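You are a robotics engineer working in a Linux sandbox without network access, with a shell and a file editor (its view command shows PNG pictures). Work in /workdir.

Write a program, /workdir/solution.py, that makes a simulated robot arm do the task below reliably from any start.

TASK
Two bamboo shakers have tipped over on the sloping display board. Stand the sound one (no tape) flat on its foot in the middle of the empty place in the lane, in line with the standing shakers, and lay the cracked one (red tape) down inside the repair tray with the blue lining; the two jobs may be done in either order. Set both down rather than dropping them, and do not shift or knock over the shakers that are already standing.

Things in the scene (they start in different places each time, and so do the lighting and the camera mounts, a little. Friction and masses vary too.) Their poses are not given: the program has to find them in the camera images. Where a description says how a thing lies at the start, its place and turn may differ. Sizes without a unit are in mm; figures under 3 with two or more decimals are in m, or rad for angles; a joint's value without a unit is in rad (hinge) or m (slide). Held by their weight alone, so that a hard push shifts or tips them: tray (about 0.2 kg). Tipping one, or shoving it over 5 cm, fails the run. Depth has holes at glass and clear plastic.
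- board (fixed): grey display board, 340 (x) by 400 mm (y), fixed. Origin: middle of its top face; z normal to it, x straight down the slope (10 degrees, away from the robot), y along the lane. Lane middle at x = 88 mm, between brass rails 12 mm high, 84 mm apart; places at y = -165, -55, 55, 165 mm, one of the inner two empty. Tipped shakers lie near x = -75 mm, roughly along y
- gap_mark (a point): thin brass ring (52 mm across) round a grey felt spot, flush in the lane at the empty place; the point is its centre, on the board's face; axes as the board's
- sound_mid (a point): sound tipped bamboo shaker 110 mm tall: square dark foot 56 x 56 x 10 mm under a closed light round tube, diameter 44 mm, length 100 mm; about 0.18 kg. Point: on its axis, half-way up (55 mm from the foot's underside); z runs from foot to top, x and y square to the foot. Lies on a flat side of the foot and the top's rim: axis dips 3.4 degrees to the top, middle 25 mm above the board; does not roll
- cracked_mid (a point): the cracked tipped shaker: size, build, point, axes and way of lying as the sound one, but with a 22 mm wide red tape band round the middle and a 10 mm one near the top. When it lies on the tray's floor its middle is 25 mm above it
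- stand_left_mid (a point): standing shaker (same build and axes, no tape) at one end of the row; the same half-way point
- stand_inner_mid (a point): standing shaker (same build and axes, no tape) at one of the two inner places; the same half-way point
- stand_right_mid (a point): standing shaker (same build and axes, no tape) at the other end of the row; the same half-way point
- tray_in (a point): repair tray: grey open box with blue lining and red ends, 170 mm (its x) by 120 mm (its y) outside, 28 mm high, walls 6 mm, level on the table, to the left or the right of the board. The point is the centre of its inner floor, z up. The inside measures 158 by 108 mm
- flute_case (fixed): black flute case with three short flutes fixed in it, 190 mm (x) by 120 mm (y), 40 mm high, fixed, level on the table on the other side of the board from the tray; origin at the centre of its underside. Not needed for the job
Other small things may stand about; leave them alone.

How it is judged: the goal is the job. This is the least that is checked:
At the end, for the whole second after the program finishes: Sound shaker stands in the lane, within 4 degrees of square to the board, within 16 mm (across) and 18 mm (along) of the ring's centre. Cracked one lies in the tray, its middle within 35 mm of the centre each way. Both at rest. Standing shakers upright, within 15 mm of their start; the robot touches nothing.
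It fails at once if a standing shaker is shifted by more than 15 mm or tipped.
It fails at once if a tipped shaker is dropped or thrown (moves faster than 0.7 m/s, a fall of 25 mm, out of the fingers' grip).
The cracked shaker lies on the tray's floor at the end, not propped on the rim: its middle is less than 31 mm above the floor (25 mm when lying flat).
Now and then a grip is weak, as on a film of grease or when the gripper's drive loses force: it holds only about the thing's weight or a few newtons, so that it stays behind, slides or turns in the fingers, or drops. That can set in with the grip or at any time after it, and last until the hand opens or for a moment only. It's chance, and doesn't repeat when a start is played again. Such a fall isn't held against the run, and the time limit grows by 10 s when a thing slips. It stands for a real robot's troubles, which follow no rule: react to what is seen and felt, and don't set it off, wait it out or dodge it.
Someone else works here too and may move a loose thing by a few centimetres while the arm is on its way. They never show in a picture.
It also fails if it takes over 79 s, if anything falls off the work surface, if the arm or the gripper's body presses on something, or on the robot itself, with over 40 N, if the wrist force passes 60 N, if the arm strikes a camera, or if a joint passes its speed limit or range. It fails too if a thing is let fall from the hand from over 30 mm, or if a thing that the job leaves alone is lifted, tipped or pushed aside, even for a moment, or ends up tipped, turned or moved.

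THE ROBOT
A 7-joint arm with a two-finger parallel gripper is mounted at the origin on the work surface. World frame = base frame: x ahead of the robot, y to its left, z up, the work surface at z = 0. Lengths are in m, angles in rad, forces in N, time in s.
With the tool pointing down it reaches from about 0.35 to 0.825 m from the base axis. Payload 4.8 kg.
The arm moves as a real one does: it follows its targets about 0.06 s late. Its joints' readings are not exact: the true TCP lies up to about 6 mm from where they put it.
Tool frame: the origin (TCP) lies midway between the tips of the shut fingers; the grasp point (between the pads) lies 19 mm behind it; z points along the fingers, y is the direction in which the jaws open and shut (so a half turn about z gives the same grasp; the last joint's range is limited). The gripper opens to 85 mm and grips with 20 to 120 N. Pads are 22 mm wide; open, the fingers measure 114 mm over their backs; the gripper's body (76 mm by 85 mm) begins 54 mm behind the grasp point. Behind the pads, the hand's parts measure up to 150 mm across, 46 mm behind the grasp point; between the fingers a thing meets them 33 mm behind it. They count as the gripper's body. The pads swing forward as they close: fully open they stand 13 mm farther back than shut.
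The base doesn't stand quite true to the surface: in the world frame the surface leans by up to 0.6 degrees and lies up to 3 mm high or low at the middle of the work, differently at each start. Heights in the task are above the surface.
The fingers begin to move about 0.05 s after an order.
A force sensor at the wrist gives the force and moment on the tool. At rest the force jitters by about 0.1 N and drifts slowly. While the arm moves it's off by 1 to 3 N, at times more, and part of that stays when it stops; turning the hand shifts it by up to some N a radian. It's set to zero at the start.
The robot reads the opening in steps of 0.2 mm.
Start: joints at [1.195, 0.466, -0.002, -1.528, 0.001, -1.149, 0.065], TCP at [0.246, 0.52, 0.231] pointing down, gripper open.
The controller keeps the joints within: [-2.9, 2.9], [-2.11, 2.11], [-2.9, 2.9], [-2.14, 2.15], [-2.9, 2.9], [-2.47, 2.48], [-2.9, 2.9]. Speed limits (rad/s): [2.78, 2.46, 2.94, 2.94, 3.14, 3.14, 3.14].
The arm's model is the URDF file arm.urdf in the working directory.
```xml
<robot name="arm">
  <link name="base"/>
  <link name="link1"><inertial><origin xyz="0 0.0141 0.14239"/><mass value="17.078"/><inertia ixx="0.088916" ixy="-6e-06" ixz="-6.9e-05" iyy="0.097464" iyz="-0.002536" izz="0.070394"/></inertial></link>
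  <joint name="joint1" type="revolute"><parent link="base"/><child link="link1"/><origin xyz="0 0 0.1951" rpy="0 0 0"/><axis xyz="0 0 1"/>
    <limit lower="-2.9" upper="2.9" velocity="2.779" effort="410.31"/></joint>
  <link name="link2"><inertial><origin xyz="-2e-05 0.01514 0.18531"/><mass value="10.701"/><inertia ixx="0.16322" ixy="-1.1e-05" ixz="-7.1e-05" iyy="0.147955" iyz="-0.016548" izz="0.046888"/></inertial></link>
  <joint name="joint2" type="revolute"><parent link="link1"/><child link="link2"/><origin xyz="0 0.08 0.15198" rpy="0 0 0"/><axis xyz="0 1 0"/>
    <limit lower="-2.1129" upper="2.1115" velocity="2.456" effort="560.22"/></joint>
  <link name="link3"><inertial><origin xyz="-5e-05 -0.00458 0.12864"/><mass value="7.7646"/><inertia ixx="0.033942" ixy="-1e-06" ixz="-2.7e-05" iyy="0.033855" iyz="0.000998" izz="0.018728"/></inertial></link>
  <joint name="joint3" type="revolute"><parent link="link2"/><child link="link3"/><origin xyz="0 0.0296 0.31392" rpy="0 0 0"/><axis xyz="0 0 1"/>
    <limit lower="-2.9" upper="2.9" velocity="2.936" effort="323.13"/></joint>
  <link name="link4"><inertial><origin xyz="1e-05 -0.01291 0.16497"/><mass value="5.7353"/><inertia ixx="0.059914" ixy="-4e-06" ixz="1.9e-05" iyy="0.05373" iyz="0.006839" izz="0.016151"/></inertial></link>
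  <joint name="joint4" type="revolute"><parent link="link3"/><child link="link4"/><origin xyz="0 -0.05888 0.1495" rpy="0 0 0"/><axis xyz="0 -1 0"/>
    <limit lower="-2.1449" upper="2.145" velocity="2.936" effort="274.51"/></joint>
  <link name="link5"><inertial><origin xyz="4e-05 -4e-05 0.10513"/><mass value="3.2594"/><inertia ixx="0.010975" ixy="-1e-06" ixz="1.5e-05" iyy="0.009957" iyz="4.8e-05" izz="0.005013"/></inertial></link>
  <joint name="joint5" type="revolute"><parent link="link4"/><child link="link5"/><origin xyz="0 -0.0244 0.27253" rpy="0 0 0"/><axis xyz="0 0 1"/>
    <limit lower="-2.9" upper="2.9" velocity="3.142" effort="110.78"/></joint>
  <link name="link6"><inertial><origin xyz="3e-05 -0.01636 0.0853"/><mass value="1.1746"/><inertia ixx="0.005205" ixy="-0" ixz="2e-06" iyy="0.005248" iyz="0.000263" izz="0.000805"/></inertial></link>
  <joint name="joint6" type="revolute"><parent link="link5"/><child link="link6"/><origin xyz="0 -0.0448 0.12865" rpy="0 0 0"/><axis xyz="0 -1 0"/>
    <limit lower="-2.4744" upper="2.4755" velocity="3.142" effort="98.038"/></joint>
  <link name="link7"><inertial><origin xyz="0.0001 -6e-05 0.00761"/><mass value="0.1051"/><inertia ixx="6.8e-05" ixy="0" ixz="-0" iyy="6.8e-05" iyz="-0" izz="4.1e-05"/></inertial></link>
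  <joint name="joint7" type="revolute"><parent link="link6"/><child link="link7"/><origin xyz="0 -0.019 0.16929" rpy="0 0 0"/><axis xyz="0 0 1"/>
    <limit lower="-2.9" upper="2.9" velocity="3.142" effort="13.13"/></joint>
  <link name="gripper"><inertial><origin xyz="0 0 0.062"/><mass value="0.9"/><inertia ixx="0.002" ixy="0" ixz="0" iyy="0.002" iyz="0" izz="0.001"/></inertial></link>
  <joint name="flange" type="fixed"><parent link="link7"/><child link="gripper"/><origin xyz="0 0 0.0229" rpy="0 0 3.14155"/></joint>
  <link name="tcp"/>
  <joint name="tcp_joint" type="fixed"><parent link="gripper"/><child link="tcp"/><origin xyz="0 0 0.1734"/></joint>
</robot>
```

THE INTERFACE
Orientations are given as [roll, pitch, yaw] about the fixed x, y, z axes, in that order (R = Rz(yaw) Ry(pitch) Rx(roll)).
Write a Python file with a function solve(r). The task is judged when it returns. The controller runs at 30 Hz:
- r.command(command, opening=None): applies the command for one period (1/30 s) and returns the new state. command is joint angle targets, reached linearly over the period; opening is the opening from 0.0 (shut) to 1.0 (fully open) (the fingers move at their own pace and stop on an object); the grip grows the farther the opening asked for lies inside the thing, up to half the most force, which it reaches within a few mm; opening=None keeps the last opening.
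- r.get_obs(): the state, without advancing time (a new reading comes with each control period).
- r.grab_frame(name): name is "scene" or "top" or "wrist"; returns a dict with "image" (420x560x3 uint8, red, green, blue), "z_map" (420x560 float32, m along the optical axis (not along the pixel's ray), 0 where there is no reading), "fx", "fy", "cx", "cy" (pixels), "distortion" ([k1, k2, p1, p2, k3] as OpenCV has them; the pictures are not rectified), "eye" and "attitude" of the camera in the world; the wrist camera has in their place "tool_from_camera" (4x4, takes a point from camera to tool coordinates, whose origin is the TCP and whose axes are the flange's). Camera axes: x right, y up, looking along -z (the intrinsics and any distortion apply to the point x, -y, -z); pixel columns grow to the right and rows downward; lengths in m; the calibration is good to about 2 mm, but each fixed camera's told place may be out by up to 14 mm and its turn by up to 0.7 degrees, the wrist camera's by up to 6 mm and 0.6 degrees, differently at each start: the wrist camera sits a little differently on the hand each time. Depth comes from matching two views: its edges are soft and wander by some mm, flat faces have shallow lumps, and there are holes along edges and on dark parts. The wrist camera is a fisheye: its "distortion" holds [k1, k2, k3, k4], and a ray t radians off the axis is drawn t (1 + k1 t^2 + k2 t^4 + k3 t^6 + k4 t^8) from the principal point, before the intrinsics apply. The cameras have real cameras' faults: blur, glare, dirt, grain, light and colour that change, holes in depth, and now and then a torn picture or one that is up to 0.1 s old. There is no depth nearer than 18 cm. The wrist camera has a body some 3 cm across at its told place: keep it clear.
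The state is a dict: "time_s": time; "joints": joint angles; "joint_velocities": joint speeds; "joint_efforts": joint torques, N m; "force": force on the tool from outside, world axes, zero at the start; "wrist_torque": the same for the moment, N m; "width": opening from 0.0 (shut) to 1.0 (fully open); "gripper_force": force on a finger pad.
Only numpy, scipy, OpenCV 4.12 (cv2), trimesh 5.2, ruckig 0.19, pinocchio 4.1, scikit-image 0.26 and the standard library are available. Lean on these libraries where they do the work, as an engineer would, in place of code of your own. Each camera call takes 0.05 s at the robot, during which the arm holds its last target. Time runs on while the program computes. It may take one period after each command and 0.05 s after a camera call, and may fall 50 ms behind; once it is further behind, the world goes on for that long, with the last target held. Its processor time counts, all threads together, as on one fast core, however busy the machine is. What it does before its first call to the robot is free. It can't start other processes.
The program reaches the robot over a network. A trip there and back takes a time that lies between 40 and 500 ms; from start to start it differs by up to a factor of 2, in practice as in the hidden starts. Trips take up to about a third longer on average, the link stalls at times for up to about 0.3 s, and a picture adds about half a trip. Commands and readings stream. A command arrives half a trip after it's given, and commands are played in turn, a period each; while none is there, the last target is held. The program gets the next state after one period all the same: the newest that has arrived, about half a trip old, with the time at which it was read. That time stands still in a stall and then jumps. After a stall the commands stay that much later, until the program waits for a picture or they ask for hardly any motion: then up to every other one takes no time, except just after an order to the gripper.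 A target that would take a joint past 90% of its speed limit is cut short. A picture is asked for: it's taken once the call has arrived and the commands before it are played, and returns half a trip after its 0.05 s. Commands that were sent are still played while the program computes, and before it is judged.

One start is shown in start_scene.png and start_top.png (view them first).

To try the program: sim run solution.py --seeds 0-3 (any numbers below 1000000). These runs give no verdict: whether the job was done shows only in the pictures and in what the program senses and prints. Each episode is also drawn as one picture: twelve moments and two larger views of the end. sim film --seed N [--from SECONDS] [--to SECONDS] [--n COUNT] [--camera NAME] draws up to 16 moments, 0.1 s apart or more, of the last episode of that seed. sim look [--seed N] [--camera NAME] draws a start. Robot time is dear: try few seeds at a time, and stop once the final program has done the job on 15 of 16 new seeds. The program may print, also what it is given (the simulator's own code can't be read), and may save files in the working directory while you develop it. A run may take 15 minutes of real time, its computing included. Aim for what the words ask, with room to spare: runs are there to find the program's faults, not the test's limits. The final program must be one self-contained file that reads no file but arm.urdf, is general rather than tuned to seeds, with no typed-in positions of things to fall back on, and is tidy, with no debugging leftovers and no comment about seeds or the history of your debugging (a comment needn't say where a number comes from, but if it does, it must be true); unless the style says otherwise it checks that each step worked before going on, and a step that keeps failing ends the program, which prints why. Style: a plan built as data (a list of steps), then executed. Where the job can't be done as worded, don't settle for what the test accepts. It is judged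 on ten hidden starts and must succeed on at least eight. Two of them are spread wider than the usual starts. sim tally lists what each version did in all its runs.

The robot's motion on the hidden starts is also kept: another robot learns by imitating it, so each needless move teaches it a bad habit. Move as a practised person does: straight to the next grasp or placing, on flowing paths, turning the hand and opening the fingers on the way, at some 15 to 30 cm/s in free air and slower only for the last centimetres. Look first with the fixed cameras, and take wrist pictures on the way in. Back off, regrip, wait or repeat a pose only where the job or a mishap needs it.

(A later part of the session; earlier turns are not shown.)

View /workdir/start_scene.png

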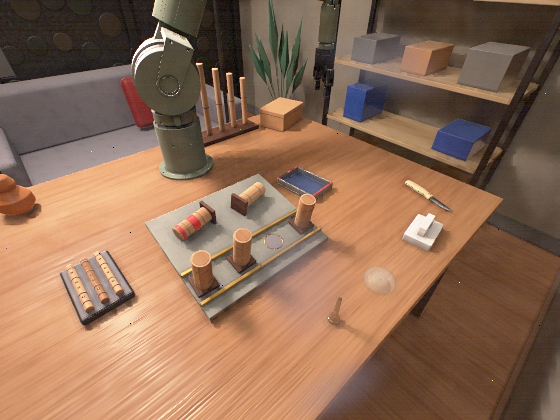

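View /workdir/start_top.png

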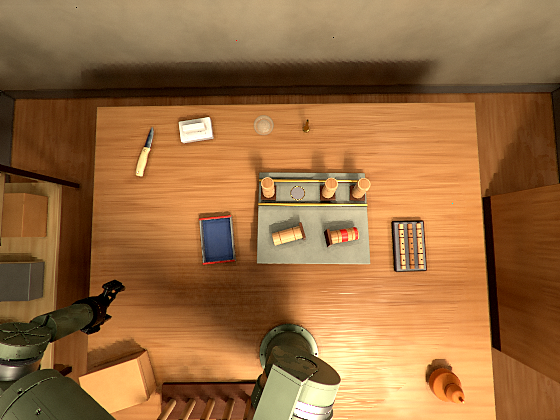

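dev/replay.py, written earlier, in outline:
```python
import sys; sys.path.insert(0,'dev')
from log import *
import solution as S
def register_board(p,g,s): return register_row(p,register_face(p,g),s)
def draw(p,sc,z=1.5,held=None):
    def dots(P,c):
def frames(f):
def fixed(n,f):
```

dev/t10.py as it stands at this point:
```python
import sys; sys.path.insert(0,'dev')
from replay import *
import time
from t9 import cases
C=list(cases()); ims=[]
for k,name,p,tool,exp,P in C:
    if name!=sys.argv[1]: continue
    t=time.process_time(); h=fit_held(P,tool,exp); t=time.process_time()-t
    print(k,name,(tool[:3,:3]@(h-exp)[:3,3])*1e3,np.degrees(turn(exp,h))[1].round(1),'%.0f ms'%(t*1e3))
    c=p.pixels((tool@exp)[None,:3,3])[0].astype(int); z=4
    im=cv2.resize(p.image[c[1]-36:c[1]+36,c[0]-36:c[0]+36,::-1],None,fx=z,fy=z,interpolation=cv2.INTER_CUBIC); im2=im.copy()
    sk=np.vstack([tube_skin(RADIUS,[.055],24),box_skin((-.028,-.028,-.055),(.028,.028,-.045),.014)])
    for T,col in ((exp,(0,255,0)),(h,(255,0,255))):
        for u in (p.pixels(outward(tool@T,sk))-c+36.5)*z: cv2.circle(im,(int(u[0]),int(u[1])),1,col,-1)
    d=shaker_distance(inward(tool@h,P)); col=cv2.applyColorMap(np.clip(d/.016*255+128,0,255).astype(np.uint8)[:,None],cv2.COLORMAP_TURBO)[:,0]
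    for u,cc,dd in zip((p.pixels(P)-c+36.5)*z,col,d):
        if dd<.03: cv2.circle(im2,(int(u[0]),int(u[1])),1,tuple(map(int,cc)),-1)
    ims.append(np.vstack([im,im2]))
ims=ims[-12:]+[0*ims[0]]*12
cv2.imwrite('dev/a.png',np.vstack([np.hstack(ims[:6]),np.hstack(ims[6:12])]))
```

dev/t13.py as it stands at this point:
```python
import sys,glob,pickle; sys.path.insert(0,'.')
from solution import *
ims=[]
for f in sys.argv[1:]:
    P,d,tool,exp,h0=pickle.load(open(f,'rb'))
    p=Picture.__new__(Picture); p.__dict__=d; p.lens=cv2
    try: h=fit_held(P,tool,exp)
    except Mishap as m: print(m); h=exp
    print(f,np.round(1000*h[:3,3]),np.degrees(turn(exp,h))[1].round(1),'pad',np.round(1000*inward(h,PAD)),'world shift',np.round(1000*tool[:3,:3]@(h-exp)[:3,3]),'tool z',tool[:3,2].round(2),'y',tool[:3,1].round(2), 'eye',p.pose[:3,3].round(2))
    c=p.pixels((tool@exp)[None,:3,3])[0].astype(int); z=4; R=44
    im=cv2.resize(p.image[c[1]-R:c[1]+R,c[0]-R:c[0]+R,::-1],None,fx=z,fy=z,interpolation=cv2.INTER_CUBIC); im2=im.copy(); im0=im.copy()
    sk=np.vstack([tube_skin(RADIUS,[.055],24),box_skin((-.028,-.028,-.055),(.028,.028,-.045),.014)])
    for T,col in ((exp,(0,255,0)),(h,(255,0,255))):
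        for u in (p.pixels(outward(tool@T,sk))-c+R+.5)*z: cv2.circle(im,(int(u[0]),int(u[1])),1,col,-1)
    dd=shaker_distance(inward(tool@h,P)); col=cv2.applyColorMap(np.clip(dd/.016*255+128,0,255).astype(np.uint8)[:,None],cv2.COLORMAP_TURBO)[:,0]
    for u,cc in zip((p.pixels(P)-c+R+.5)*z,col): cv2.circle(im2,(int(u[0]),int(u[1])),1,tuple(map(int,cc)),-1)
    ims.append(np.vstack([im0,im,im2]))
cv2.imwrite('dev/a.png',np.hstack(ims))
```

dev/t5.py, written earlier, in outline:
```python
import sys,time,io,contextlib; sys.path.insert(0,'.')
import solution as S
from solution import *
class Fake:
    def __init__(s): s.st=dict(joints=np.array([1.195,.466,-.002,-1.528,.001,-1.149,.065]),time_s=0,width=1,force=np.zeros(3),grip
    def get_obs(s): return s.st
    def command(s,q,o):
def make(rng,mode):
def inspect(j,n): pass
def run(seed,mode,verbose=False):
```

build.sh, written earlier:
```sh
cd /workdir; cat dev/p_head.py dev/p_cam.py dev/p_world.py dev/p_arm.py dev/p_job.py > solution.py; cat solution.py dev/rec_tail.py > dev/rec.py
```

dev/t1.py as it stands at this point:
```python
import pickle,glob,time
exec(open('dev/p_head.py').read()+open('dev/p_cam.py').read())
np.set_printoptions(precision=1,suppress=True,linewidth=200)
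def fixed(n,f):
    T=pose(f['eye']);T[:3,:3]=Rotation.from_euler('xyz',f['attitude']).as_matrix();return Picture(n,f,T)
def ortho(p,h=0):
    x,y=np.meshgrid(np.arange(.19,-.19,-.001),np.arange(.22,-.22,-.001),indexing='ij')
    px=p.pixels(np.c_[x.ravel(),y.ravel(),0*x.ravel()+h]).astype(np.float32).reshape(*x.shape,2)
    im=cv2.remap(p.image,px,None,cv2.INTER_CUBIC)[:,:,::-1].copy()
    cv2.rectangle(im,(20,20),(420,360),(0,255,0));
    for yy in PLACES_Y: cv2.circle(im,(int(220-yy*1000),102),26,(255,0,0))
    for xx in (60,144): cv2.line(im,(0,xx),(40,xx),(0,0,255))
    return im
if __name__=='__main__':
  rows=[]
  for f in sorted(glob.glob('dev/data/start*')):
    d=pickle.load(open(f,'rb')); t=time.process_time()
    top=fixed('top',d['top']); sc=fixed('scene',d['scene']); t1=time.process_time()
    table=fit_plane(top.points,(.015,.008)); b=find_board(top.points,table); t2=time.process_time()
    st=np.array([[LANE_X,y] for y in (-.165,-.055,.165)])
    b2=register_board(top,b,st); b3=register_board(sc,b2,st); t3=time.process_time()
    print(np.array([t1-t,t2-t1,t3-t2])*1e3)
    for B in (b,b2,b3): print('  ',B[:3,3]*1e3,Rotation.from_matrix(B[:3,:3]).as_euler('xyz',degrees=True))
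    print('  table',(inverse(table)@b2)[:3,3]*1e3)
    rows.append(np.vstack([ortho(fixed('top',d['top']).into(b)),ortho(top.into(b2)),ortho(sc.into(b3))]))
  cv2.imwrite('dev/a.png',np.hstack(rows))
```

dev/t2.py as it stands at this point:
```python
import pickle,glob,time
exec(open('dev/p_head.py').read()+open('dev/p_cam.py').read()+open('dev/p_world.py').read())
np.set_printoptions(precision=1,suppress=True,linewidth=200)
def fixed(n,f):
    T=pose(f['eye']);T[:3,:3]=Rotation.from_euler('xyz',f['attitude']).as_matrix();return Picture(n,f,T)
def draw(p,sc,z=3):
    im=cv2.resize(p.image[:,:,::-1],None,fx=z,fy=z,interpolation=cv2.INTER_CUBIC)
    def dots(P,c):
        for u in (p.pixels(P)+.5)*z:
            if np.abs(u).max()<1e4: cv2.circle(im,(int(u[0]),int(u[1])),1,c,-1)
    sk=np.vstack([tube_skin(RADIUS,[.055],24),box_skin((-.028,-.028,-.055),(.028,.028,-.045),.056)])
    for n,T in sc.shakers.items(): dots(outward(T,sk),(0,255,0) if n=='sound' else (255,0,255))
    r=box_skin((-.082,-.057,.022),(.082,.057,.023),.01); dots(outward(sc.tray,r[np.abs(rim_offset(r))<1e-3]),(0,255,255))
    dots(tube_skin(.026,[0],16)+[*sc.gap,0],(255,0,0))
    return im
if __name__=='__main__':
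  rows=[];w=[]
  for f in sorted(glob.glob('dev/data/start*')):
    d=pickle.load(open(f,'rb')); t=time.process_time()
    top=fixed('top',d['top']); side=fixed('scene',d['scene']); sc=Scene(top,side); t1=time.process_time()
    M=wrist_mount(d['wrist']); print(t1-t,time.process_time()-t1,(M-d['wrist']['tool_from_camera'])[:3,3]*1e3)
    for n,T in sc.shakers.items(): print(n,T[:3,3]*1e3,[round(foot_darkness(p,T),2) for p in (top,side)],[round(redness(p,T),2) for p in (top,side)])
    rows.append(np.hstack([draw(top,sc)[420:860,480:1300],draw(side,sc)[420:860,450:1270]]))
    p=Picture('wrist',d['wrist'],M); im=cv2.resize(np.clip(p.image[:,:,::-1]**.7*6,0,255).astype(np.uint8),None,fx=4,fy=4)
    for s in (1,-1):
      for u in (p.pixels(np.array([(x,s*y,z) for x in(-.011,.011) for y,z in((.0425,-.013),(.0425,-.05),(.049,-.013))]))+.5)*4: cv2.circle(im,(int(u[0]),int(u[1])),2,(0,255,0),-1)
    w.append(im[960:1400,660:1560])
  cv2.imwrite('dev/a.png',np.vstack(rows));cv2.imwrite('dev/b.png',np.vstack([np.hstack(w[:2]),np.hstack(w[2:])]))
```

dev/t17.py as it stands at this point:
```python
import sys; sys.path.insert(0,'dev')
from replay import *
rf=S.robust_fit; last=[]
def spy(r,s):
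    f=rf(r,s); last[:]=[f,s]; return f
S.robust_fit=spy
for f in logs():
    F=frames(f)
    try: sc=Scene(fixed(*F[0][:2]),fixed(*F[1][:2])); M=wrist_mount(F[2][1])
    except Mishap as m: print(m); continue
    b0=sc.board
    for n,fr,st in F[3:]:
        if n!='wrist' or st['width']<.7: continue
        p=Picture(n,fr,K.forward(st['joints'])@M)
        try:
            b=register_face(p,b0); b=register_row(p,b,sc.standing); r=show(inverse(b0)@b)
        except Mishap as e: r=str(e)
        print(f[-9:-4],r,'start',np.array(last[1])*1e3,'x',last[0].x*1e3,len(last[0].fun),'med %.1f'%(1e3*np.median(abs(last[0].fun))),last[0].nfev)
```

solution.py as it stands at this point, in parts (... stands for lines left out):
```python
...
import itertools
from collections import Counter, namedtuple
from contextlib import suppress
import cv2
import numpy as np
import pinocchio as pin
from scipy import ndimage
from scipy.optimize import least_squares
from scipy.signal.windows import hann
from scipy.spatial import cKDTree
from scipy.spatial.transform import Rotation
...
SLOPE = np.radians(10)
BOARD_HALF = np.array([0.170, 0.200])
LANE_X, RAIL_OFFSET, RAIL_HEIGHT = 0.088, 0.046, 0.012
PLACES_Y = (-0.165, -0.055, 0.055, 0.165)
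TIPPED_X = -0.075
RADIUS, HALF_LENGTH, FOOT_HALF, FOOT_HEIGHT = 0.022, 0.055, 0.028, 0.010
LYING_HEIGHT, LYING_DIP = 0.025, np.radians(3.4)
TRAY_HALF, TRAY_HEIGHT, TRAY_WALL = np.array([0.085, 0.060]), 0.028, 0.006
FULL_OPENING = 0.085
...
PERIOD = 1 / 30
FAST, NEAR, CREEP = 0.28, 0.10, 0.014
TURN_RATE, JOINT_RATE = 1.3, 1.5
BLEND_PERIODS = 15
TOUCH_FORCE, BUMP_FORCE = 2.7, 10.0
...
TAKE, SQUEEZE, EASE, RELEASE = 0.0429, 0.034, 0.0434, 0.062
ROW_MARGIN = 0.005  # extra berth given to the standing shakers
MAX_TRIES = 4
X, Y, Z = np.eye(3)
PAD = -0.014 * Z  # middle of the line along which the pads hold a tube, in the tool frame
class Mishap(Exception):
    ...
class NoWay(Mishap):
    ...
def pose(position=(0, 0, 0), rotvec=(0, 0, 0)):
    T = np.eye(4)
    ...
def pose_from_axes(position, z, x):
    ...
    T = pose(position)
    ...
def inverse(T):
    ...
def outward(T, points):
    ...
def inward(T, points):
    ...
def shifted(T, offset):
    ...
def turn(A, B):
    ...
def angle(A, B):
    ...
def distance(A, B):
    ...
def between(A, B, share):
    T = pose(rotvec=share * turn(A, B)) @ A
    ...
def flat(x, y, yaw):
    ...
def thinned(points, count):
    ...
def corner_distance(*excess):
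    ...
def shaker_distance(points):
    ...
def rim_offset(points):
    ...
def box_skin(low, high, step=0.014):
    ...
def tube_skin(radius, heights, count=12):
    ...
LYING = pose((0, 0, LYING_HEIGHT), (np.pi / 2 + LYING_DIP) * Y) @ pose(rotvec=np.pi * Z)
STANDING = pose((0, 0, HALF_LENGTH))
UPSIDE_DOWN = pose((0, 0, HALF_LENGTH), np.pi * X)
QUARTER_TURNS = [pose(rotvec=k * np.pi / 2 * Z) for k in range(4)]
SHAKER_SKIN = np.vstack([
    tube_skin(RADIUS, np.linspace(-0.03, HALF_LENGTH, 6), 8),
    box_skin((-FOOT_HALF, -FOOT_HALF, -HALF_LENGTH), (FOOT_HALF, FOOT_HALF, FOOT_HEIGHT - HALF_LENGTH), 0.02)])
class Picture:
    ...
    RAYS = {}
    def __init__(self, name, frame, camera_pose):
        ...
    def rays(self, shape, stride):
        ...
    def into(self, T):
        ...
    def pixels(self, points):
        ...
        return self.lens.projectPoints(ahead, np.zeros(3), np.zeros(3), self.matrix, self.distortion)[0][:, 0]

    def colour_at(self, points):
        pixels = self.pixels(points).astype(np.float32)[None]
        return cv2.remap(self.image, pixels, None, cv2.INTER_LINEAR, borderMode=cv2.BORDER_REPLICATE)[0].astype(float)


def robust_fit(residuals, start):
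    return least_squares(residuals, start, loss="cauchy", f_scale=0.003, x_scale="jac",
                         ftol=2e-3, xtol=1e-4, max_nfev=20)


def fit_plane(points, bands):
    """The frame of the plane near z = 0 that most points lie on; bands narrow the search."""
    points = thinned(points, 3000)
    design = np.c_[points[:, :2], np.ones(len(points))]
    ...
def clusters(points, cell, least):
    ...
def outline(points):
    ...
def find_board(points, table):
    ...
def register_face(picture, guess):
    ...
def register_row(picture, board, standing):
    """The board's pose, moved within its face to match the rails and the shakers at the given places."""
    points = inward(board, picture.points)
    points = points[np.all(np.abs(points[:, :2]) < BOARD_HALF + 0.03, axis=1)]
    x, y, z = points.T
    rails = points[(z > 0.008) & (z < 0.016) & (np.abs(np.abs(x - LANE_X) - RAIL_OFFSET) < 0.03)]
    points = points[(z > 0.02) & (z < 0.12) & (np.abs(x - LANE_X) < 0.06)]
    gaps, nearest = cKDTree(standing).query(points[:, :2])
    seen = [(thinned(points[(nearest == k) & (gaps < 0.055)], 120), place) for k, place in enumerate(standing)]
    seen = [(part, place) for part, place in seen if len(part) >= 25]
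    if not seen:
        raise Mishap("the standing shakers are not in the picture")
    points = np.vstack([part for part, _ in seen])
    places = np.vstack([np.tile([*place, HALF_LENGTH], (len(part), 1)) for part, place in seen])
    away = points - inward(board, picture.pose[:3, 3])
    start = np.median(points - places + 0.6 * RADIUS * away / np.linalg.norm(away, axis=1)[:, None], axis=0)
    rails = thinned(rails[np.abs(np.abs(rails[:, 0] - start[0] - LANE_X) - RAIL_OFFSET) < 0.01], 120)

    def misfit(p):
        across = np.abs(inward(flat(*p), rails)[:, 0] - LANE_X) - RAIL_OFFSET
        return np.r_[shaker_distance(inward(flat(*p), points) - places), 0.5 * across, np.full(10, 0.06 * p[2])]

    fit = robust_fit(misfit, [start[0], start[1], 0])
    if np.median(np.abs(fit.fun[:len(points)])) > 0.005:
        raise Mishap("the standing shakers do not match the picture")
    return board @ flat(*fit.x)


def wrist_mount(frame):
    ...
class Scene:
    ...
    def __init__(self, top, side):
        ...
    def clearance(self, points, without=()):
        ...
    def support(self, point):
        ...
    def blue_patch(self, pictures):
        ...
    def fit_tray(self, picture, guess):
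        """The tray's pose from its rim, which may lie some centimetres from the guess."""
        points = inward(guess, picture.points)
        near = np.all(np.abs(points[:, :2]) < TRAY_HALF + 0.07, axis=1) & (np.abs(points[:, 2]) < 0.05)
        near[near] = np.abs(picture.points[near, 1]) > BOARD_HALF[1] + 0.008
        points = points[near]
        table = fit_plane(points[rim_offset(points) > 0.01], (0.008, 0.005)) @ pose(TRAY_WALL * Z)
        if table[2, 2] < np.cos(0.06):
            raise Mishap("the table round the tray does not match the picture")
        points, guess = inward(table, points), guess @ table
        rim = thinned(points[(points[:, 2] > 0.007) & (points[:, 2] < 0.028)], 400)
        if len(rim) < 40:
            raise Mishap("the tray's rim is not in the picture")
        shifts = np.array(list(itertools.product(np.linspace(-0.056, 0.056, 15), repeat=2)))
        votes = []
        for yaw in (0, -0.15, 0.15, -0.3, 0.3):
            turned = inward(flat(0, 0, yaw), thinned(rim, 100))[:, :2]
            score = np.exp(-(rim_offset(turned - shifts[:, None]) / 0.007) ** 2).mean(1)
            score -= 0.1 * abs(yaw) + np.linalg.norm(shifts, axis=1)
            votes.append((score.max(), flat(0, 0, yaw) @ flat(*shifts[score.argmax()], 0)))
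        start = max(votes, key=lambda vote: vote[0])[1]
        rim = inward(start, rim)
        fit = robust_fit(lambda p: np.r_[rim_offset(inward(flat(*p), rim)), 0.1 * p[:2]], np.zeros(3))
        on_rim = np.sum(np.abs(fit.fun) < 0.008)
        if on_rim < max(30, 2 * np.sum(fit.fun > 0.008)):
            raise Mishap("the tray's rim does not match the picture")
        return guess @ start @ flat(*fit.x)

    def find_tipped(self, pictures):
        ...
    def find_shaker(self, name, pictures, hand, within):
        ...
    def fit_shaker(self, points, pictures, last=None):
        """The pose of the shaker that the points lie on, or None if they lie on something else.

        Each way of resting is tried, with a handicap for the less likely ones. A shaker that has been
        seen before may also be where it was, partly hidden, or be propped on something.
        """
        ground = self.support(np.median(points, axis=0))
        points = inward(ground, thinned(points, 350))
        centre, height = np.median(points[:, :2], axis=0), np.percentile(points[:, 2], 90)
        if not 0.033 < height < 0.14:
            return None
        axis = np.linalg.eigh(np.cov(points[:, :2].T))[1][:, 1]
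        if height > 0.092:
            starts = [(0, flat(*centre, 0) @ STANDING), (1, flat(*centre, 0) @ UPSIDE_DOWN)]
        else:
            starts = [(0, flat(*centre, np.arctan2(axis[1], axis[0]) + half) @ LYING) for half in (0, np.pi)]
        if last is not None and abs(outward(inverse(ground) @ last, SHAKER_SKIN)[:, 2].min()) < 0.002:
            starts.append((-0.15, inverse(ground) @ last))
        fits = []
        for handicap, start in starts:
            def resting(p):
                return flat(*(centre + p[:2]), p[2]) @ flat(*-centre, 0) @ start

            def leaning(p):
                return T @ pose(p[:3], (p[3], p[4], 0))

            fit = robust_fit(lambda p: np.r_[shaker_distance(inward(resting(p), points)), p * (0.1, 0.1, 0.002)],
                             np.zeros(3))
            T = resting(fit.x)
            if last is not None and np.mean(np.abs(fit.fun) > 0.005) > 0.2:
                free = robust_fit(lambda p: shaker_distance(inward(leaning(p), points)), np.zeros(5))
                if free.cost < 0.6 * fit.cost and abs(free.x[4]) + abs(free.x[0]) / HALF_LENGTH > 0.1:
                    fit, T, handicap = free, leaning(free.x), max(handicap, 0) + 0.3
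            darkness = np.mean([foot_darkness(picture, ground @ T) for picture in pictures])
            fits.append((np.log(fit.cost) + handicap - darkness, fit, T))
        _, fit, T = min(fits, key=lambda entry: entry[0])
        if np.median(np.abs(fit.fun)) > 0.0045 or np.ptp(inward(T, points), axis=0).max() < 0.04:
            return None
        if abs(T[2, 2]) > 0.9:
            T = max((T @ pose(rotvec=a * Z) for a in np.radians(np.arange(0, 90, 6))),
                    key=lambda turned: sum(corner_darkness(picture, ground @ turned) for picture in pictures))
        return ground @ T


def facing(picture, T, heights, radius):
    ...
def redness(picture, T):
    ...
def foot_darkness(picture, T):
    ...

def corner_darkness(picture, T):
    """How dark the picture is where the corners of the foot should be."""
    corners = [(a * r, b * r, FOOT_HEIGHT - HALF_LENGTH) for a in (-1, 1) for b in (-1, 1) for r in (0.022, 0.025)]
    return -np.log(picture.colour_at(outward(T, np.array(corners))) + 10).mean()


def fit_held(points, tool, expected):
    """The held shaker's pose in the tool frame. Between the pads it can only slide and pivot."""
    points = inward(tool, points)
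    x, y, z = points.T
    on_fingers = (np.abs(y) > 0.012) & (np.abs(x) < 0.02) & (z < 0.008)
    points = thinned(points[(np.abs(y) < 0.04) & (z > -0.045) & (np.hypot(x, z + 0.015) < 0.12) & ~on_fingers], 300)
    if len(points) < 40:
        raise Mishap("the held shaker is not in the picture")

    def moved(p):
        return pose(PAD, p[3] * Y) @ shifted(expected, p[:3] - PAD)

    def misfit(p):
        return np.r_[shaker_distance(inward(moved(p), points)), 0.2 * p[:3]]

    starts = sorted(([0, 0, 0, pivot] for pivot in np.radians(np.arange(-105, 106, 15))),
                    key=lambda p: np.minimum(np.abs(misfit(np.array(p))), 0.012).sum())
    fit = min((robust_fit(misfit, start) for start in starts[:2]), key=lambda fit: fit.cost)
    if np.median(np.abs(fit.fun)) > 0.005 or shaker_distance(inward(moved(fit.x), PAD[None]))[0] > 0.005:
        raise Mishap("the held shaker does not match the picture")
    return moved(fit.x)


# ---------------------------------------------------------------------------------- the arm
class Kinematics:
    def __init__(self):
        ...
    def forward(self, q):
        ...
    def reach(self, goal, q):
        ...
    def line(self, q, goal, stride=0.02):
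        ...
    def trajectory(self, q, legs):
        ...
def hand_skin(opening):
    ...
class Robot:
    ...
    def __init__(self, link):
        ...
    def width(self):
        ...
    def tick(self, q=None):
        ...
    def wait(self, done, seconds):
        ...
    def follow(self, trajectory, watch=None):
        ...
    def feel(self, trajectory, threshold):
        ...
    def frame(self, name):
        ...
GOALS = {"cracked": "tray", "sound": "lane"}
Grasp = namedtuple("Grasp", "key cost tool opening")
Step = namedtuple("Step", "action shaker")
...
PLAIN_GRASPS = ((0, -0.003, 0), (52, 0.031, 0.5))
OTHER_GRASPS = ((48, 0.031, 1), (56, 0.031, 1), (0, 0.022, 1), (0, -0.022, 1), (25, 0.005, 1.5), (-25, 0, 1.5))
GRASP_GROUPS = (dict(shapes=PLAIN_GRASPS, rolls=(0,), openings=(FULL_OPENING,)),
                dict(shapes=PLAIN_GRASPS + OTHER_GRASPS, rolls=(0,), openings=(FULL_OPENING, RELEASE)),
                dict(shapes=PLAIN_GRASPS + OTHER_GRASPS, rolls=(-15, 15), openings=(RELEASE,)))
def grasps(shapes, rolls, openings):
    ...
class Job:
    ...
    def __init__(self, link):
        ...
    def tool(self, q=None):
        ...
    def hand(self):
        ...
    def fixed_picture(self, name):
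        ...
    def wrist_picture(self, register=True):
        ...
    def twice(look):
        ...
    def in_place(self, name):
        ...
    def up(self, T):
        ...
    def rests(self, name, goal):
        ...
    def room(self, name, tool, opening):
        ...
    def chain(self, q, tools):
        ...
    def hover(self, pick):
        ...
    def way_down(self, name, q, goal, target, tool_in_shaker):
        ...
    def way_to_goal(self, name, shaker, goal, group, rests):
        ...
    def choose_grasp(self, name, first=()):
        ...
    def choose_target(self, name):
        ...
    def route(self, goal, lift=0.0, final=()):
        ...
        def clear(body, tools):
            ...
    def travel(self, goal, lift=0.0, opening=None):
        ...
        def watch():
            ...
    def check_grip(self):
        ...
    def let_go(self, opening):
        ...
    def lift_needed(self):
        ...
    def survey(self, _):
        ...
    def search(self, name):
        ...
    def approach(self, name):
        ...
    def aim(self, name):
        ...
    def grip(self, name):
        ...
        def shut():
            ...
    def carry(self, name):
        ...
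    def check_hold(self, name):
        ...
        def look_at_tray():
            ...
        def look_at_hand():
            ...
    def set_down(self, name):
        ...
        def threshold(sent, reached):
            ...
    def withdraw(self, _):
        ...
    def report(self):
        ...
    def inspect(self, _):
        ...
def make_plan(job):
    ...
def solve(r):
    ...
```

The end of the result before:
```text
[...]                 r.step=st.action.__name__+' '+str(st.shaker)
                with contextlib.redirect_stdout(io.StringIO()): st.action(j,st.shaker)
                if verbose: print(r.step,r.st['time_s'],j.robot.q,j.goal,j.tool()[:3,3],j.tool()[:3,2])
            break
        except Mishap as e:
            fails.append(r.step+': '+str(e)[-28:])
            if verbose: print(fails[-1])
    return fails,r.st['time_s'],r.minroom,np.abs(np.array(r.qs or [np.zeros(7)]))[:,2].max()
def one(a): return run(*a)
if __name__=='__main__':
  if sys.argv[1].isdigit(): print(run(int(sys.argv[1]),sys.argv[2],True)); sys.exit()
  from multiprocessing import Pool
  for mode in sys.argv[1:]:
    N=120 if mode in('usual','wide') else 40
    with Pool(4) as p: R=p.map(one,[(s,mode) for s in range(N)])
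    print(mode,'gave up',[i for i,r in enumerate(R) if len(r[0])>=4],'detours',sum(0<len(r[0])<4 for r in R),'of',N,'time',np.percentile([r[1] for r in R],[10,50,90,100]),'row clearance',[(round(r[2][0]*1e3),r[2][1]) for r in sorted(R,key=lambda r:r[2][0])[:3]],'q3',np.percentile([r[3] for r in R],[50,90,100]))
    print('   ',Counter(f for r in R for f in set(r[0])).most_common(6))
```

```bash
cd /workdir && cp solution.py dev/v12a.py && python3 - <<'EOF'
def sub(f,a,b):
    s=open(f).read(); assert s.count(a)==1,(f,a,s.count(a)); open(f,'w').write(s.replace(a,b))
sub('dev/p_cam.py','''def robust_fit(residuals, start):
    return least_squares(residuals, start, loss="cauchy", f_scale=0.003, x_scale="jac",
                         ftol=2e-3, xtol=1e-4, max_nfev=20)
''','''def robust_fit(residuals, lengths, angles):
    """Fit parameters that are lengths followed by angles, from the given starting values."""
    start, scale = np.r_[lengths, angles], [0.006] * len(lengths) + [0.06] * len(angles)
    fit = least_squares(lambda change: residuals(start + change), np.zeros(len(start)), x_scale=scale,
                        loss="cauchy", f_scale=0.003, ftol=2e-3, xtol=1e-4, max_nfev=20)
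    fit.x += start
    return fit
''')
sub('dev/p_cam.py','robust_fit(misfit, [start[0], start[1], 0])','robust_fit(misfit, start[:2], [0])')
sub('dev/p_cam.py','np.full(10, 0.06 * p[2])','np.full(40, 0.08 * p[2])')
sub('dev/p_world.py','0.1 * p[:2]], np.zeros(3))','0.1 * p[:2]], [0, 0], [0])')
sub('dev/p_world.py','''                             np.zeros(3))''','''                             [0, 0], [0])''')
sub('dev/p_world.py','points)), np.zeros(5))','points)), [0, 0, 0], [0, 0])')
sub('dev/p_world.py','''    starts = sorted(([0, 0, 0, pivot] for pivot in np.radians(np.arange(-105, 106, 15))),
                    key=lambda p: np.minimum(np.abs(misfit(np.array(p))), 0.012).sum())
    fit = min((robust_fit(misfit, start) for start in starts[:2]), key=lambda fit: fit.cost)
''','''    pivots = sorted(np.radians(np.arange(-105, 106, 15)),
                    key=lambda pivot: np.minimum(np.abs(misfit(np.r_[0, 0, 0, pivot])), 0.012).sum())
    fit = min((robust_fit(misfit, [0, 0, 0], [pivot]) for pivot in pivots[:2]), key=lambda fit: fit.cost)
''')
EOF
sh dev/build.sh; sed -i 's/def spy(r,s):/def spy(r,s,a):/; s/f=rf(r,s);/f=rf(r,s,a);/' dev/t17.py; python3 dev/t17.py
cat > dev/t18.py <<'EOF'
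# compare two versions on all recorded frames
import sys; sys.path.insert(0,'dev')
from replay import *
import v12a as O, time
def go(m,F):
    fx=lambda n,f: m.Picture(n,f,pose(f['eye'],Rotation.from_euler('xyz',f['attitude']).as_rotvec()))
    t=time.process_time(); sc=m.Scene(fx(*F[0][:2]),fx(*F[1][:2])); out=[sc.board,sc.tray,sc.shakers['sound'],sc.shakers['cracked']]; t=time.process_time()-t
    if [x[0] for x in F[3:7]]==['wrist','wrist','scene','wrist']:
        M=m.wrist_mount(F[2][1]); W=lambda i:m.Picture('wrist',F[i][1],K.forward(F[i][2]['joints'])@M)
        for i,n in ((3,'cracked'),(4,None),(6,'sound')):
            p=W(i)
            if n:
                sc.board=m.register_row(p,m.register_face(p,sc.board),sc.standing); p.into(sc.board)
                sc.find_shaker(n,[p],outward(inverse(sc.board)@K.forward(F[i][2]['joints']),hand_skin(.085)),.13); out.append(sc.board@sc.shakers[n])
            else: out.append(sc.board@sc.fit_tray(p.into(sc.board),sc.tray))
    return out,t
for f in logs():
    F=frames(f)
    try: (a,ta),(b,tb)=go(O,F),go(S,F)
    except Exception as e: print(f,repr(e)); continue
    print(f[-9:-4],' | '.join('%.1f %.1f'%(1e3*distance(x,y),np.degrees(angle(x,y))) for x,y in zip(a,b)),'cpu %.0f %.0f'%(ta*1e3,tb*1e3))
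EOF
python3 dev/t18.py; python3 dev/t10.py sound; python3 dev/t10.py cracked; python3 dev/t13.py dev/data/held_9276_1.pkl dev/data/held_8422_[01].pkl dev/data/held_5429_[12].pkl
```

```text
_4513 [-1.6 -3.9 -9.4 -0.8  0.1  0.6] start [-12.4  -4.1] x [-1.6 -3.9 11.1] 326 med 0.9 9
_5253 [-1.6 -3.9 -9.4 -0.8  0.1  0.6] start [-12.4  -4.1] x [-1.6 -3.9 11.1] 326 med 0.9 9
_5861 [-1.6 -3.9 -9.4 -0.8  0.1  0.6] start [-12.4  -4.1] x [-1.6 -3.9 11.1] 326 med 0.9 9
_5860 [ -0.7 -11.5   6.3  -0.8   0.2   0.5] start [-11.  -3.] x [ -0.7 -11.5   8.7] 362 med 0.7 8
_7090 [ 5.9 -3.2  1.8 -0.6 -0.2 -0.1] start [-6.4 -3.3] x [ 5.9 -3.2 -2.5] 166 med 0.3 8
_7090 [ 8.9 -8.   2.6 -0.5  0.  -0.1] start [ 3.5 -0.9] x [ 8.9 -8.  -1.1] 358 med 0.8 7
_7089 [-1.6 -3.9 -9.4 -0.8  0.1  0.6] start [-12.4  -4.1] x [-1.6 -3.9 11.1] 326 med 0.9 9
_7089 [ 0.6 -4.8 -7.7 -0.8 -0.2  0.2] start [-5.4  2.8] x [ 0.6 -4.8  2.8] 412 med 0.8 7
_9186 [-4.3 -4.7  2.   0.  -0.  -0.7] start [-14.7  -6.9] x [ -4.3  -4.7 -12.8] 210 med 1.0 7
_9186 [-3.4 -5.9 -0.1  0.2 -0.1 -0.1] start [-10.2   1. ] x [-3.4 -5.9 -1.4] 359 med 0.6 7
_9189 [ 3.9 -4.1  0.1 -0.6 -0.   0.6] start [-5.1  6.3] x [ 3.9 -4.1  9.7] 366 med 0.8 7
_9189 [ 6.9 -2.7  1.5 -0.3  0.2  0.3] start [7.5 4.8] x [ 6.9 -2.7  4.5] 138 med 0.4 5
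_9190 [-0.8 -9.2 -5.5 -0.5 -0.   0.1] start [-11.9  -9.4] x [-0.8 -9.2  1.7] 311 med 0.8 8
_9190 [ 2.9 -9.4 -1.5 -0.4 -0.4 -0. ] start [-2.2 -2.4] x [ 2.9 -9.4 -0.1] 413 med 0.9 7
_9185 [16.2  0.6  8.1 -0.1 -0.5 -0.4] start [11.4  7.1] x [16.2  0.6 -7.2] 187 med 1.0 5
_9185 [14.1  1.6  2.   0.4 -0.7 -0.6] start [ 4.2 -0.1] x [14.1  1.6 -9.6] 239 med 0.8 7
_9185 [11.3 -1.5  2.9  0.1 -0.3  0.1] start [-0.3  1. ] x [11.3 -1.5  0.9] 278 med 0.6 8
14109 [ 3.4  4.1  3.  -0.2  0.4 -0. ] start [-1.9 13.7] x [ 3.4  4.1 -0.2] 299 med 0.5 7
14109 [ 4.4  5.6  3.4 -0.   0.4  0.1] start [-4.2 12.2] x [4.4 5.6 1.8] 349 med 0.5 7
14109 [ 1.2  2.3 -0.3 -0.2  0.4  0.4] start [-5.6  9.4] x [1.2 2.3 7.2] 400 med 0.7 7
15442 [-1.8 -2.1 -4.  -0.5  0.1 -0.5] start [-13.3  -4.2] x [-1.8 -2.1 -8.2] 190 med 0.7 8
15442 [-0.2 -6.3 -6.9  0.2 -0.1 -0.1] start [-8.4 -1.9] x [-0.2 -6.3 -1.8] 127 med 0.5 6
15442 [-2.4 -6.7 -6.4 -0.5  0.3  0.4] start [-9.4  0.7] x [-2.4 -6.7  6.2] 368 med 0.6 7
15442 [-2.2 -5.3 -7.6 -0.4  0.3 -0.3] start [ -5.7 -13.8] x [-2.2 -5.3 -4.4] 269 med 0.5 6
15442 [-2.2 -5.4 -6.2 -0.5  0.2 -0.2] start [ -5.8 -13.6] x [-2.2 -5.4 -3.1] 237 med 0.4 6
15442 [-2.3 -8.4 -4.1 -0.3 -0.   0.4] start [-6.9 -0.3] x [-2.3 -8.4  7.5] 369 med 0.7 6
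15442 [ -5.3  -6.  -15.1   0.4   1.4  -0.3] start [-14.   -0.5] x [-5.3 -6.  -4.6] 520 med 0.8 8
15442 [-1.  -2.6 -1.3 -0.4 -0.2 -0.1] start [-6.2 -8.4] x [-1.  -2.6 -1.1] 250 med 0.5 7
15442 the standing shakers are not in the picture start [-6.2 -8.4] x [-1.  -2.6 -1.1] 250 med 0.5 7
18694 [  5.4 -15.7  -0.7  -0.2   0.2   0. ] start [-5.6 -8.1] x [  5.4 -15.7   0.4] 367 med 0.7 7
18694 [ 5.9 -9.8 -1.3 -0.1 -0.2 -0.7] start [-1.8 -3.6] x [  5.9  -9.8 -11.9] 338 med 0.9 6
18691 [-2.9 -0.7 -0.7 -0.4 -0.3 -0.4] start [-14.2  -1.7] x [-2.9 -0.7 -6.4] 219 med 0.5 7
18691 [-2.5 -0.9 -2.4 -0.4 -0.3  0.4] start [-7.5  5.6] x [-2.5 -0.9  6.9] 400 med 0.7 7
18690 [-2.  -7.3  5.5  0.3  0.3 -0.5] start [-12.9  -4.4] x [-2.  -7.3 -8. ] 211 med 0.6 7
18690 [-2.1 -9.7  6.6  0.2  0.3  0.1] start [-7.2 -2. ] x [-2.1 -9.7  1.3] 400 med 0.7 7
18693 [ 4.4 -3.6 -2.7 -0.2  0.1  0.4] start [-6.4  3.5] x [ 4.4 -3.6  7.6] 379 med 0.9 8
18693 [ 4.3  0.7 -3.8 -0.  -0.2 -0.4] start [-1.7  5.7] x [ 4.3  0.7 -6.4] 280 med 0.7 6
20700 [ 2.2  3.8 -2.3  0.   0.   0.5] start [-7.7 10.5] x [2.2 3.8 7.9] 400 med 0.6 9
20700 [ 5.1  4.2 -0.5 -0.   0.   0.2] start [ 3.8 12.8] x [5.1 4.2 3.3] 280 med 0.7 6
20961 [ 0.3  2.8 -7.3 -0.3  0.4 -0.1] start [-2.  12.7] x [ 0.3  2.8 -1. ] 356 med 0.5 7
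20961 [ 0.2 -2.2 -7.  -0.5  0.5  0.1] start [-4.5  5.9] x [ 0.2 -2.2  1.4] 400 med 0.6 6
_7391 [ 4.5 -8.4  9.4 -0.5  0.1 -0.9] start [ -4.9 -10.4] x [  4.5  -8.4 -14.9] 232 med 1.1 7
_7391 [  4.2 -13.    7.9  -0.6   0.2   0.1] start [-0.4 -6.3] x [  4.2 -13.    1.1] 279 med 0.6 7
_8422 [ 4.5 -8.4  9.4 -0.5  0.1 -0.9] start [ -4.9 -10.4] x [  4.5  -8.4 -14.9] 232 med 1.1 7
_8422 [  4.9 -13.4   8.9  -0.7   0.1   0.1] start [ 0.8 -6.4] x [  4.9 -13.4   1. ] 274 med 0.6 6
_9276 [ 4.6 -8.4  9.3 -0.5  0.1 -0.9] start [ -4.7 -10. ] x [  4.6  -8.4 -15.6] 235 med 1.2 7
_9276 [ 4.8 -9.6  9.4 -0.5  0.  -0.9] start [ -4.8 -10.4] x [  4.8  -9.6 -16. ] 227 med 1.1 7
_9276 [  3.9 -13.2   7.8  -0.6   0.2   0. ] start [-0.1 -6.2] x [  3.9 -13.2   0.4] 275 med 0.6 6
_4513 0.1 0.0 | 0.2 0.1 | 0.3 0.5 | 0.2 0.1 cpu 321 359
_5253 0.1 0.0 | 0.2 0.1 | 0.3 0.5 | 0.2 0.1 cpu 314 316
_5861 0.1 0.0 | 0.2 0.1 | 0.3 0.5 | 0.2 0.1 cpu 316 333
_5860 0.0 0.0 | 0.2 0.0 | 0.3 0.4 | 0.0 0.0 cpu 318 316
_7090 0.2 0.1 | 0.8 0.1 | 0.5 0.1 | 0.2 0.4 | 0.0 0.0 | 0.0 0.0 | 0.0 0.0 cpu 301 283
_7089 0.1 0.0 | 0.2 0.1 | 0.3 0.5 | 0.2 0.1 | 0.0 0.0 | 0.0 0.0 | 0.0 0.0 cpu 337 291
_9186 0.1 0.0 | 0.7 0.1 | 0.2 0.1 | 0.2 0.0 | 0.0 0.0 | 0.9 0.4 | 0.0 0.0 cpu 297 288
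_9189 0.1 0.1 | 0.5 0.4 | 0.4 0.0 | 0.1 0.0 | 0.0 0.0 | 0.0 0.0 | 0.0 0.0 cpu 298 307
_9190 0.1 0.1 | 0.5 0.1 | 0.1 0.0 | 0.1 0.1 | 0.0 0.0 | 0.0 0.0 | 0.0 0.0 cpu 313 304
_9185 0.2 0.0 | 0.4 0.1 | 0.9 0.2 | 0.2 0.0 cpu 276 288
14109 0.1 0.0 | 0.1 0.0 | 0.2 0.1 | 0.2 0.0 cpu 305 315
15442 0.3 0.1 | 0.4 0.2 | 0.4 0.1 | 0.4 0.1 cpu 311 315
18694 0.1 0.0 | 0.4 0.4 | 0.2 0.6 | 1.6 0.0 | 0.0 0.1 | 0.0 0.0 | 0.1 0.1 cpu 303 280
18691 0.1 0.1 | 0.8 0.0 | 0.1 0.0 | 0.7 0.5 | 0.0 0.0 | 0.0 0.0 | 0.0 0.0 cpu 309 313
18690 0.0 0.1 | 0.7 0.0 | 0.2 0.1 | 0.3 0.1 | 0.0 0.0 | 0.0 0.0 | 0.0 0.0 cpu 300 287
18693 0.1 0.1 | 0.5 0.1 | 0.2 0.0 | 0.3 0.1 | 0.0 0.0 | 0.0 0.0 | 0.0 0.0 cpu 316 315
20700 0.0 0.0 | 0.1 0.1 | 0.2 0.1 | 0.3 0.3 | 0.0 0.0 | 0.0 0.0 | 0.0 0.0 cpu 301 289
20961 0.1 0.0 | 0.2 0.0 | 0.2 0.0 | 0.0 0.0 | 0.0 0.0 | 0.0 0.0 | 0.0 0.0 cpu 293 296
_7391 0.1 0.0 | 0.6 0.6 | 0.3 0.2 | 0.1 0.1 | 0.0 0.0 | 0.3 0.1 | 0.0 0.0 cpu 275 292
_8422 0.1 0.0 | 0.6 0.6 | 0.3 0.2 | 0.1 0.1 | 0.0 0.0 | 0.3 0.2 | 0.0 0.0 cpu 305 299
dev/data/run_26355_9276.pkl Mishap('the standing shakers do not match the picture')
_9186 sound [-1.8  4.1 -4.7] -0.7 31 ms
_9189 sound [ 3.   2.4 -0.5] -0.3 32 ms
_9190 sound [1.4 1.8 6.3] 1.4 26 ms
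_9185 sound [-2.6 -2.6  1.9] 1.8 17 ms
14109 sound [-3.4 36.9  8.2] 50.3 49 ms
18694 sound [-1.4  2.5 -5.4] 2.4 45 ms
18691 sound [ 0.  3. -2.] 1.3 31 ms
18690 sound [-1.  -2.3 -3.8] 5.8 27 ms
18693 sound [-1.9 11.6 -3.6] 10.6 8 ms
20700 sound [-2.9 -3.3 -0.4] 0.6 6 ms
20961 sound [-1.2 -8.5 -3.6] 1.0 9 ms
_7391 sound [ 1.1 -2.9  0.1] -0.0 7 ms
_8422 sound [ 1.9 35.3 21.5] 65.8 13 ms
_9186 cracked [-1.8  6.7 -2. ] -0.4 32 ms
_9189 cracked [-3.5 -0.4 -2.9] -3.7 28 ms
_9190 cracked [-0.2 -3.  -3.5] -3.8 18 ms
_9185 cracked [ 6.8  0.8 -0.6] 0.7 31 ms
14109 cracked [-3.2  5.2 -0.3] -2.0 18 ms
18694 cracked [-1.3  0.8 -0.1] -0.5 30 ms
18691 cracked [-2.8  1.4 -0.4] -2.2 29 ms
18690 cracked [-1.9  1.3 -1.6] -1.2 18 ms
18693 cracked [-3.6 -3.3 -3.4] -5.1 6 ms
20700 cracked [-10.8  -4.2  -6. ] 0.6 7 ms
20961 cracked [-1.8 -2.5 -2.1] -0.9 6 ms
_7391 cracked [-4.7  1.1  2.5] 0.1 7 ms
_8422 cracked [-4.1  0.9 -0.7] -4.7 6 ms
dev/data/held_9276_1.pkl [13.  3. 24.] 58.7 pad [-2. -3. 40.] world shift [ 3. 32. 11.] tool z [ 0.    0.62 -0.79] y [1. 0. 0.] eye [ 0.42 -0.48  0.66]
dev/data/held_8422_0.pkl [ -4.   3. -10.] -4.9 pad [ 4.  3. -3.] world shift [ 0. -3. -3.] tool z [ 0.23  0.   -0.97] y [ 0.08 -1.    0.02] eye [ 0.42 -0.48  0.66]
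dev/data/held_8422_1.pkl [24. -0. 21.] 67.7 pad [ 4.  0. 43.] world shift [-0. 39. 20.] tool z [ 0.    0.62 -0.79] y [1. 0. 0.] eye [ 0.42 -0.48  0.66]
dev/data/held_5429_1.pkl [26.  2. 17.] 71.1 pad [ 5. -2. 41.] world shift [ 2. 38. 25.] tool z [ 0.    0.62 -0.79] y [1. 0. 0.] eye [ 0.42 -0.48  0.66]
dev/data/held_5429_2.pkl [ 6. -2.  8.] -0.3 pad [ 9. -2. 21.] world shift [-2. -7. 12.] tool z [ 0.   -0.62 -0.79] y [1. 0. 0.] eye [ 0.42 -0.48  0.66]
```

```bash
cd /workdir && cat > dev/t19.py <<'EOF'
import sys; sys.path.insert(0,'dev')
import t5
from t5 import *
def one(a):
    seed,who,deg,sl=a; todo=[1]
    def check_hold(j,n):
        if n==who and todo:
            todo.pop(); h=j.in_hand
            sign=1
            if who=='sound':   # it hangs toward the hand's axis
                sign=max((1,-1),key=lambda s:-(pose(rotvec=s*.3*Y)@h)[2,2])
            j.in_hand=pose(PAD,sign*np.radians(deg)*Y)@shifted(h,-PAD)@pose(-sl*Z)
        j.choose_target(n)
    S.Job.check_hold=check_hold
    return run(seed,'usual')
if __name__=='__main__':
  from multiprocessing import Pool
  for who,degs in (('sound',(-15,15,30,45,60,75,90,100)),('cracked',(-40,-25,25,40))):
    for deg in degs:
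      for sl in (0,.015):
        with Pool(4) as p: R=p.map(one,[(s,who,deg,sl) for s in range(16)])
        print(who,deg,sl,'gave up',sum(len(r[0])>=4 for r in R),'detours',sum(0<len(r[0])<4 for r in R),'row',round(1e3*min(r[2][0] for r in R)),'t',round(max(r[1] for r in R)),Counter(f for r in R for f in set(r[0])).most_common(3))
EOF
python3 dev/t19.py; python3 dev/t5.py usual wide tight
```

```text
sound -15 0 gave up 0 detours 0 row 27 t 19 []
sound -15 0.015 gave up 0 detours 0 row 8 t 18 []
sound 15 0 gave up 0 detours 0 row 20 t 18 []
sound 15 0.015 gave up 0 detours 0 row 27 t 18 []
sound 30 0 gave up 0 detours 0 row 27 t 18 []
sound 30 0.015 gave up 0 detours 0 row 27 t 18 []
sound 45 0 gave up 0 detours 0 row 27 t 18 []
sound 45 0.015 gave up 0 detours 0 row 24 t 18 []
sound 60 0 gave up 0 detours 0 row 22 t 18 []
sound 60 0.015 gave up 0 detours 0 row 26 t 19 []
sound 75 0 gave up 0 detours 0 row 9 t 18 []
sound 75 0.015 gave up 0 detours 0 row 11 t 19 []
sound 90 0 gave up 1 detours 3 row 9 t 26 [('set_down sound: e laid down for a fresh grip', 3), ('set_down sound:  is no clear way for the arm', 1)]
sound 90 0.015 gave up 0 detours 3 row 7 t 26 [('set_down sound: e laid down for a fresh grip', 3)]
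sound 100 0 gave up 0 detours 5 row 9 t 26 [('set_down sound: e laid down for a fresh grip', 5)]
sound 100 0.015 gave up 0 detours 5 row 9 t 26 [('set_down sound: e laid down for a fresh grip', 5)]
cracked -40 0 gave up 0 detours 0 row 9 t 20 []
cracked -40 0.015 gave up 0 detours 0 row 9 t 20 []
cracked -25 0 gave up 0 detours 0 row 9 t 20 []
cracked -25 0.015 gave up 0 detours 0 row 9 t 20 []
cracked 25 0 gave up 0 detours 0 row 9 t 17 []
cracked 25 0.015 gave up 0 detours 0 row 9 t 17 []
cracked 40 0 gave up 0 detours 1 row 9 t 24 [('set_down cracked: e laid down for a fresh grip', 1)]
cracked 40 0.015 gave up 0 detours 0 row 9 t 17 []
usual gave up [] detours 0 of 120 time [16.2  16.83 17.53 18.2 ] row clearance [(9, 'set_down sound'), (9, 'set_down sound'), (9, 'set_down sound')] q3 [0.14 0.62 1.01]
    []
wide gave up [] detours 0 of 120 time [16.27 16.9  17.57 18.07] row clearance [(9, 'set_down sound'), (9, 'set_down sound'), (9, 'set_down sound')] q3 [0.13 0.31 0.95]
    []
tight gave up [] detours 0 of 40 time [16.03 16.67 17.47 17.9 ] row clearance [(9, 'set_down sound'), (9, 'set_down sound'), (9, 'set_down sound')] q3 [0.18 0.56 0.95]
    []
```

```bash
cd /workdir && python3 - <<'EOF'
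s=open('dev/trace.py').read()
i=s.index('def fit_held'); j=s.index('_wm=')
s=s[:i]+'''def fit_held(points,tool,expected):
    h=_fh(points,tool,expected)
    print('   HELD',np.round(1000*tool[:3,:3]@(h-expected)[:3,3],1),np.degrees(turn(expected,h))[1].round(1))
    return h
'''+s[j:]
open('dev/trace.py','w').write(s)
EOF
(cat solution.py dev/inj1.py dev/trace.py dev/rec_tail.py) > dev/x3.py; sim run dev/x3.py --seeds 103,40
```

```text
seed 103: ran (29.9 s, 0.23 s of it while the program computed)
  peaks (forces smoothed over 0.04 s; joint_speed as a share of its limit): {'wrist_N': 21.03, 'joint_speed': 0.48}; upsets: ['tray was moved 18 mm at 10.4 s']
  printed:
    log dev/data/run_26566_10579.pkl
      0.0 s  survey 
       MOUNT [ 2.7 -2.   1.5]
      0.5 s  approach cracked
      2.5 s  aim cracked
       REG [ 4.6 -8.4  9.4] [-0.7  0.1 -0.7] eye [-0.07  0.18  0.25]
      2.7 s  grip cracked
      4.4 s  carry cracked
             carry failed: the cracked shaker slipped out of the fingers
      5.5 s  search cracked
      5.9 s  approach cracked
      6.9 s  aim cracked
       REG [-1.5 -0.7 -0.4] [-0.1  0.  -0.5] eye [-0.07  0.17  0.25]
      7.1 s  grip cracked
      8.8 s  carry cracked
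     11.2 s  check_hold cracked
       HELD [-7.2 -0.7 -1.1] 0.6
       DB [ 0.6  0.  -3.5]
     11.6 s  set_down cracked
       TOUCH -1.9 end -9.0 sent -5.1
     13.5 s  approach sound
     15.4 s  aim sound
       REG [ 2.8 -2.6  2.5] [0.1 0.1 0.4] eye [-0.02  0.08  0.21]
     15.6 s  grip sound
     17.4 s  carry sound
             carry failed: the sound shaker slipped out of the fingers
     19.2 s  search sound
     19.8 s  approach sound
     20.9 s  aim sound
       REG [ 0.6 -2.8  1.8] [-0.1 -0.3  0.5] eye [0.01 0.11 0.24]
     21.1 s  grip sound
     22.9 s  carry sound
     25.4 s  check_hold sound
       HELD [ 3.5 -5.6 -4.2] -0.2
       DB [0. 0. 0.]
     25.6 s  set_down sound
       TOUCH -2.7 end -20.0 sent -5.9
     27.3 s  withdraw 
     28.1 s  inspect 
             sound shaker: -0 mm across and -6 mm along from the ring's centre
             cracked shaker: -5 and 1 mm from the tray's centre, 25 mm above its floor
    done: the sound shaker stands in the lane and the cracked one lies in the tray
seed 40: ran (26.16 s, 0.23 s of it while the program computed)
  peaks (forces smoothed over 0.04 s; joint_speed as a share of its limit): {'wrist_N': 21.82, 'joint_speed': 0.41}
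  printed:
    log dev/data/run_26566_10582.pkl
      0.0 s  survey 
       MOUNT [0.2 3.9 0.4]
      0.6 s  approach cracked
      3.9 s  aim cracked
       REG [ 2.8 -5.  -3. ] [-0.5  0.4  0.7] eye [-0.05 -0.02  0.26]
      4.2 s  grip cracked
      5.9 s  carry cracked
             carry failed: the cracked shaker slipped out of the fingers
      7.2 s  search cracked
      7.6 s  approach cracked
      8.8 s  aim cracked
       REG [ 0.1 -1.5  0.7] [ 0.  -0.1  0.2] eye [-0.04 -0.01  0.25]
      9.1 s  grip cracked
     10.8 s  carry cracked
     12.5 s  check_hold cracked
       HELD [ 5.6 -3.   2.4] -0.6
       DB [ 0.2  0.  -1.1]
     13.0 s  set_down cracked
       TOUCH -0.9 end -9.0 sent -3.7
     14.7 s  approach sound
     17.1 s  aim sound
       REG [ 3.1 -1.1  3.8] [-0.2 -0.1 -0.9] eye [-0.09  0.27  0.21]
     17.4 s  grip sound
     19.2 s  carry sound
     21.1 s  check_hold sound
       HELD [ -2.1  13.2 -17. ] 42.4
             it has turned 42 degrees and slid 28 mm in the fingers: allowing for that
       DB [-0.  0. -0.]
     21.4 s  set_down sound
       TOUCH 3.8 end -20.0 sent -1.6
     23.5 s  withdraw 
     24.3 s  inspect 
             sound shaker: 1 mm across and 6 mm along from the ring's centre
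             cracked shaker: 6 and -5 mm from the tray's centre, 25 mm above its floor
    done: the sound shaker stands in the lane and the cracked one lies in the tray
seed 40 drawn, picture: /workdir/pics/film_38_40.png
seed 103 drawn, picture: /workdir/pics/film_38_103.png
2 run
```

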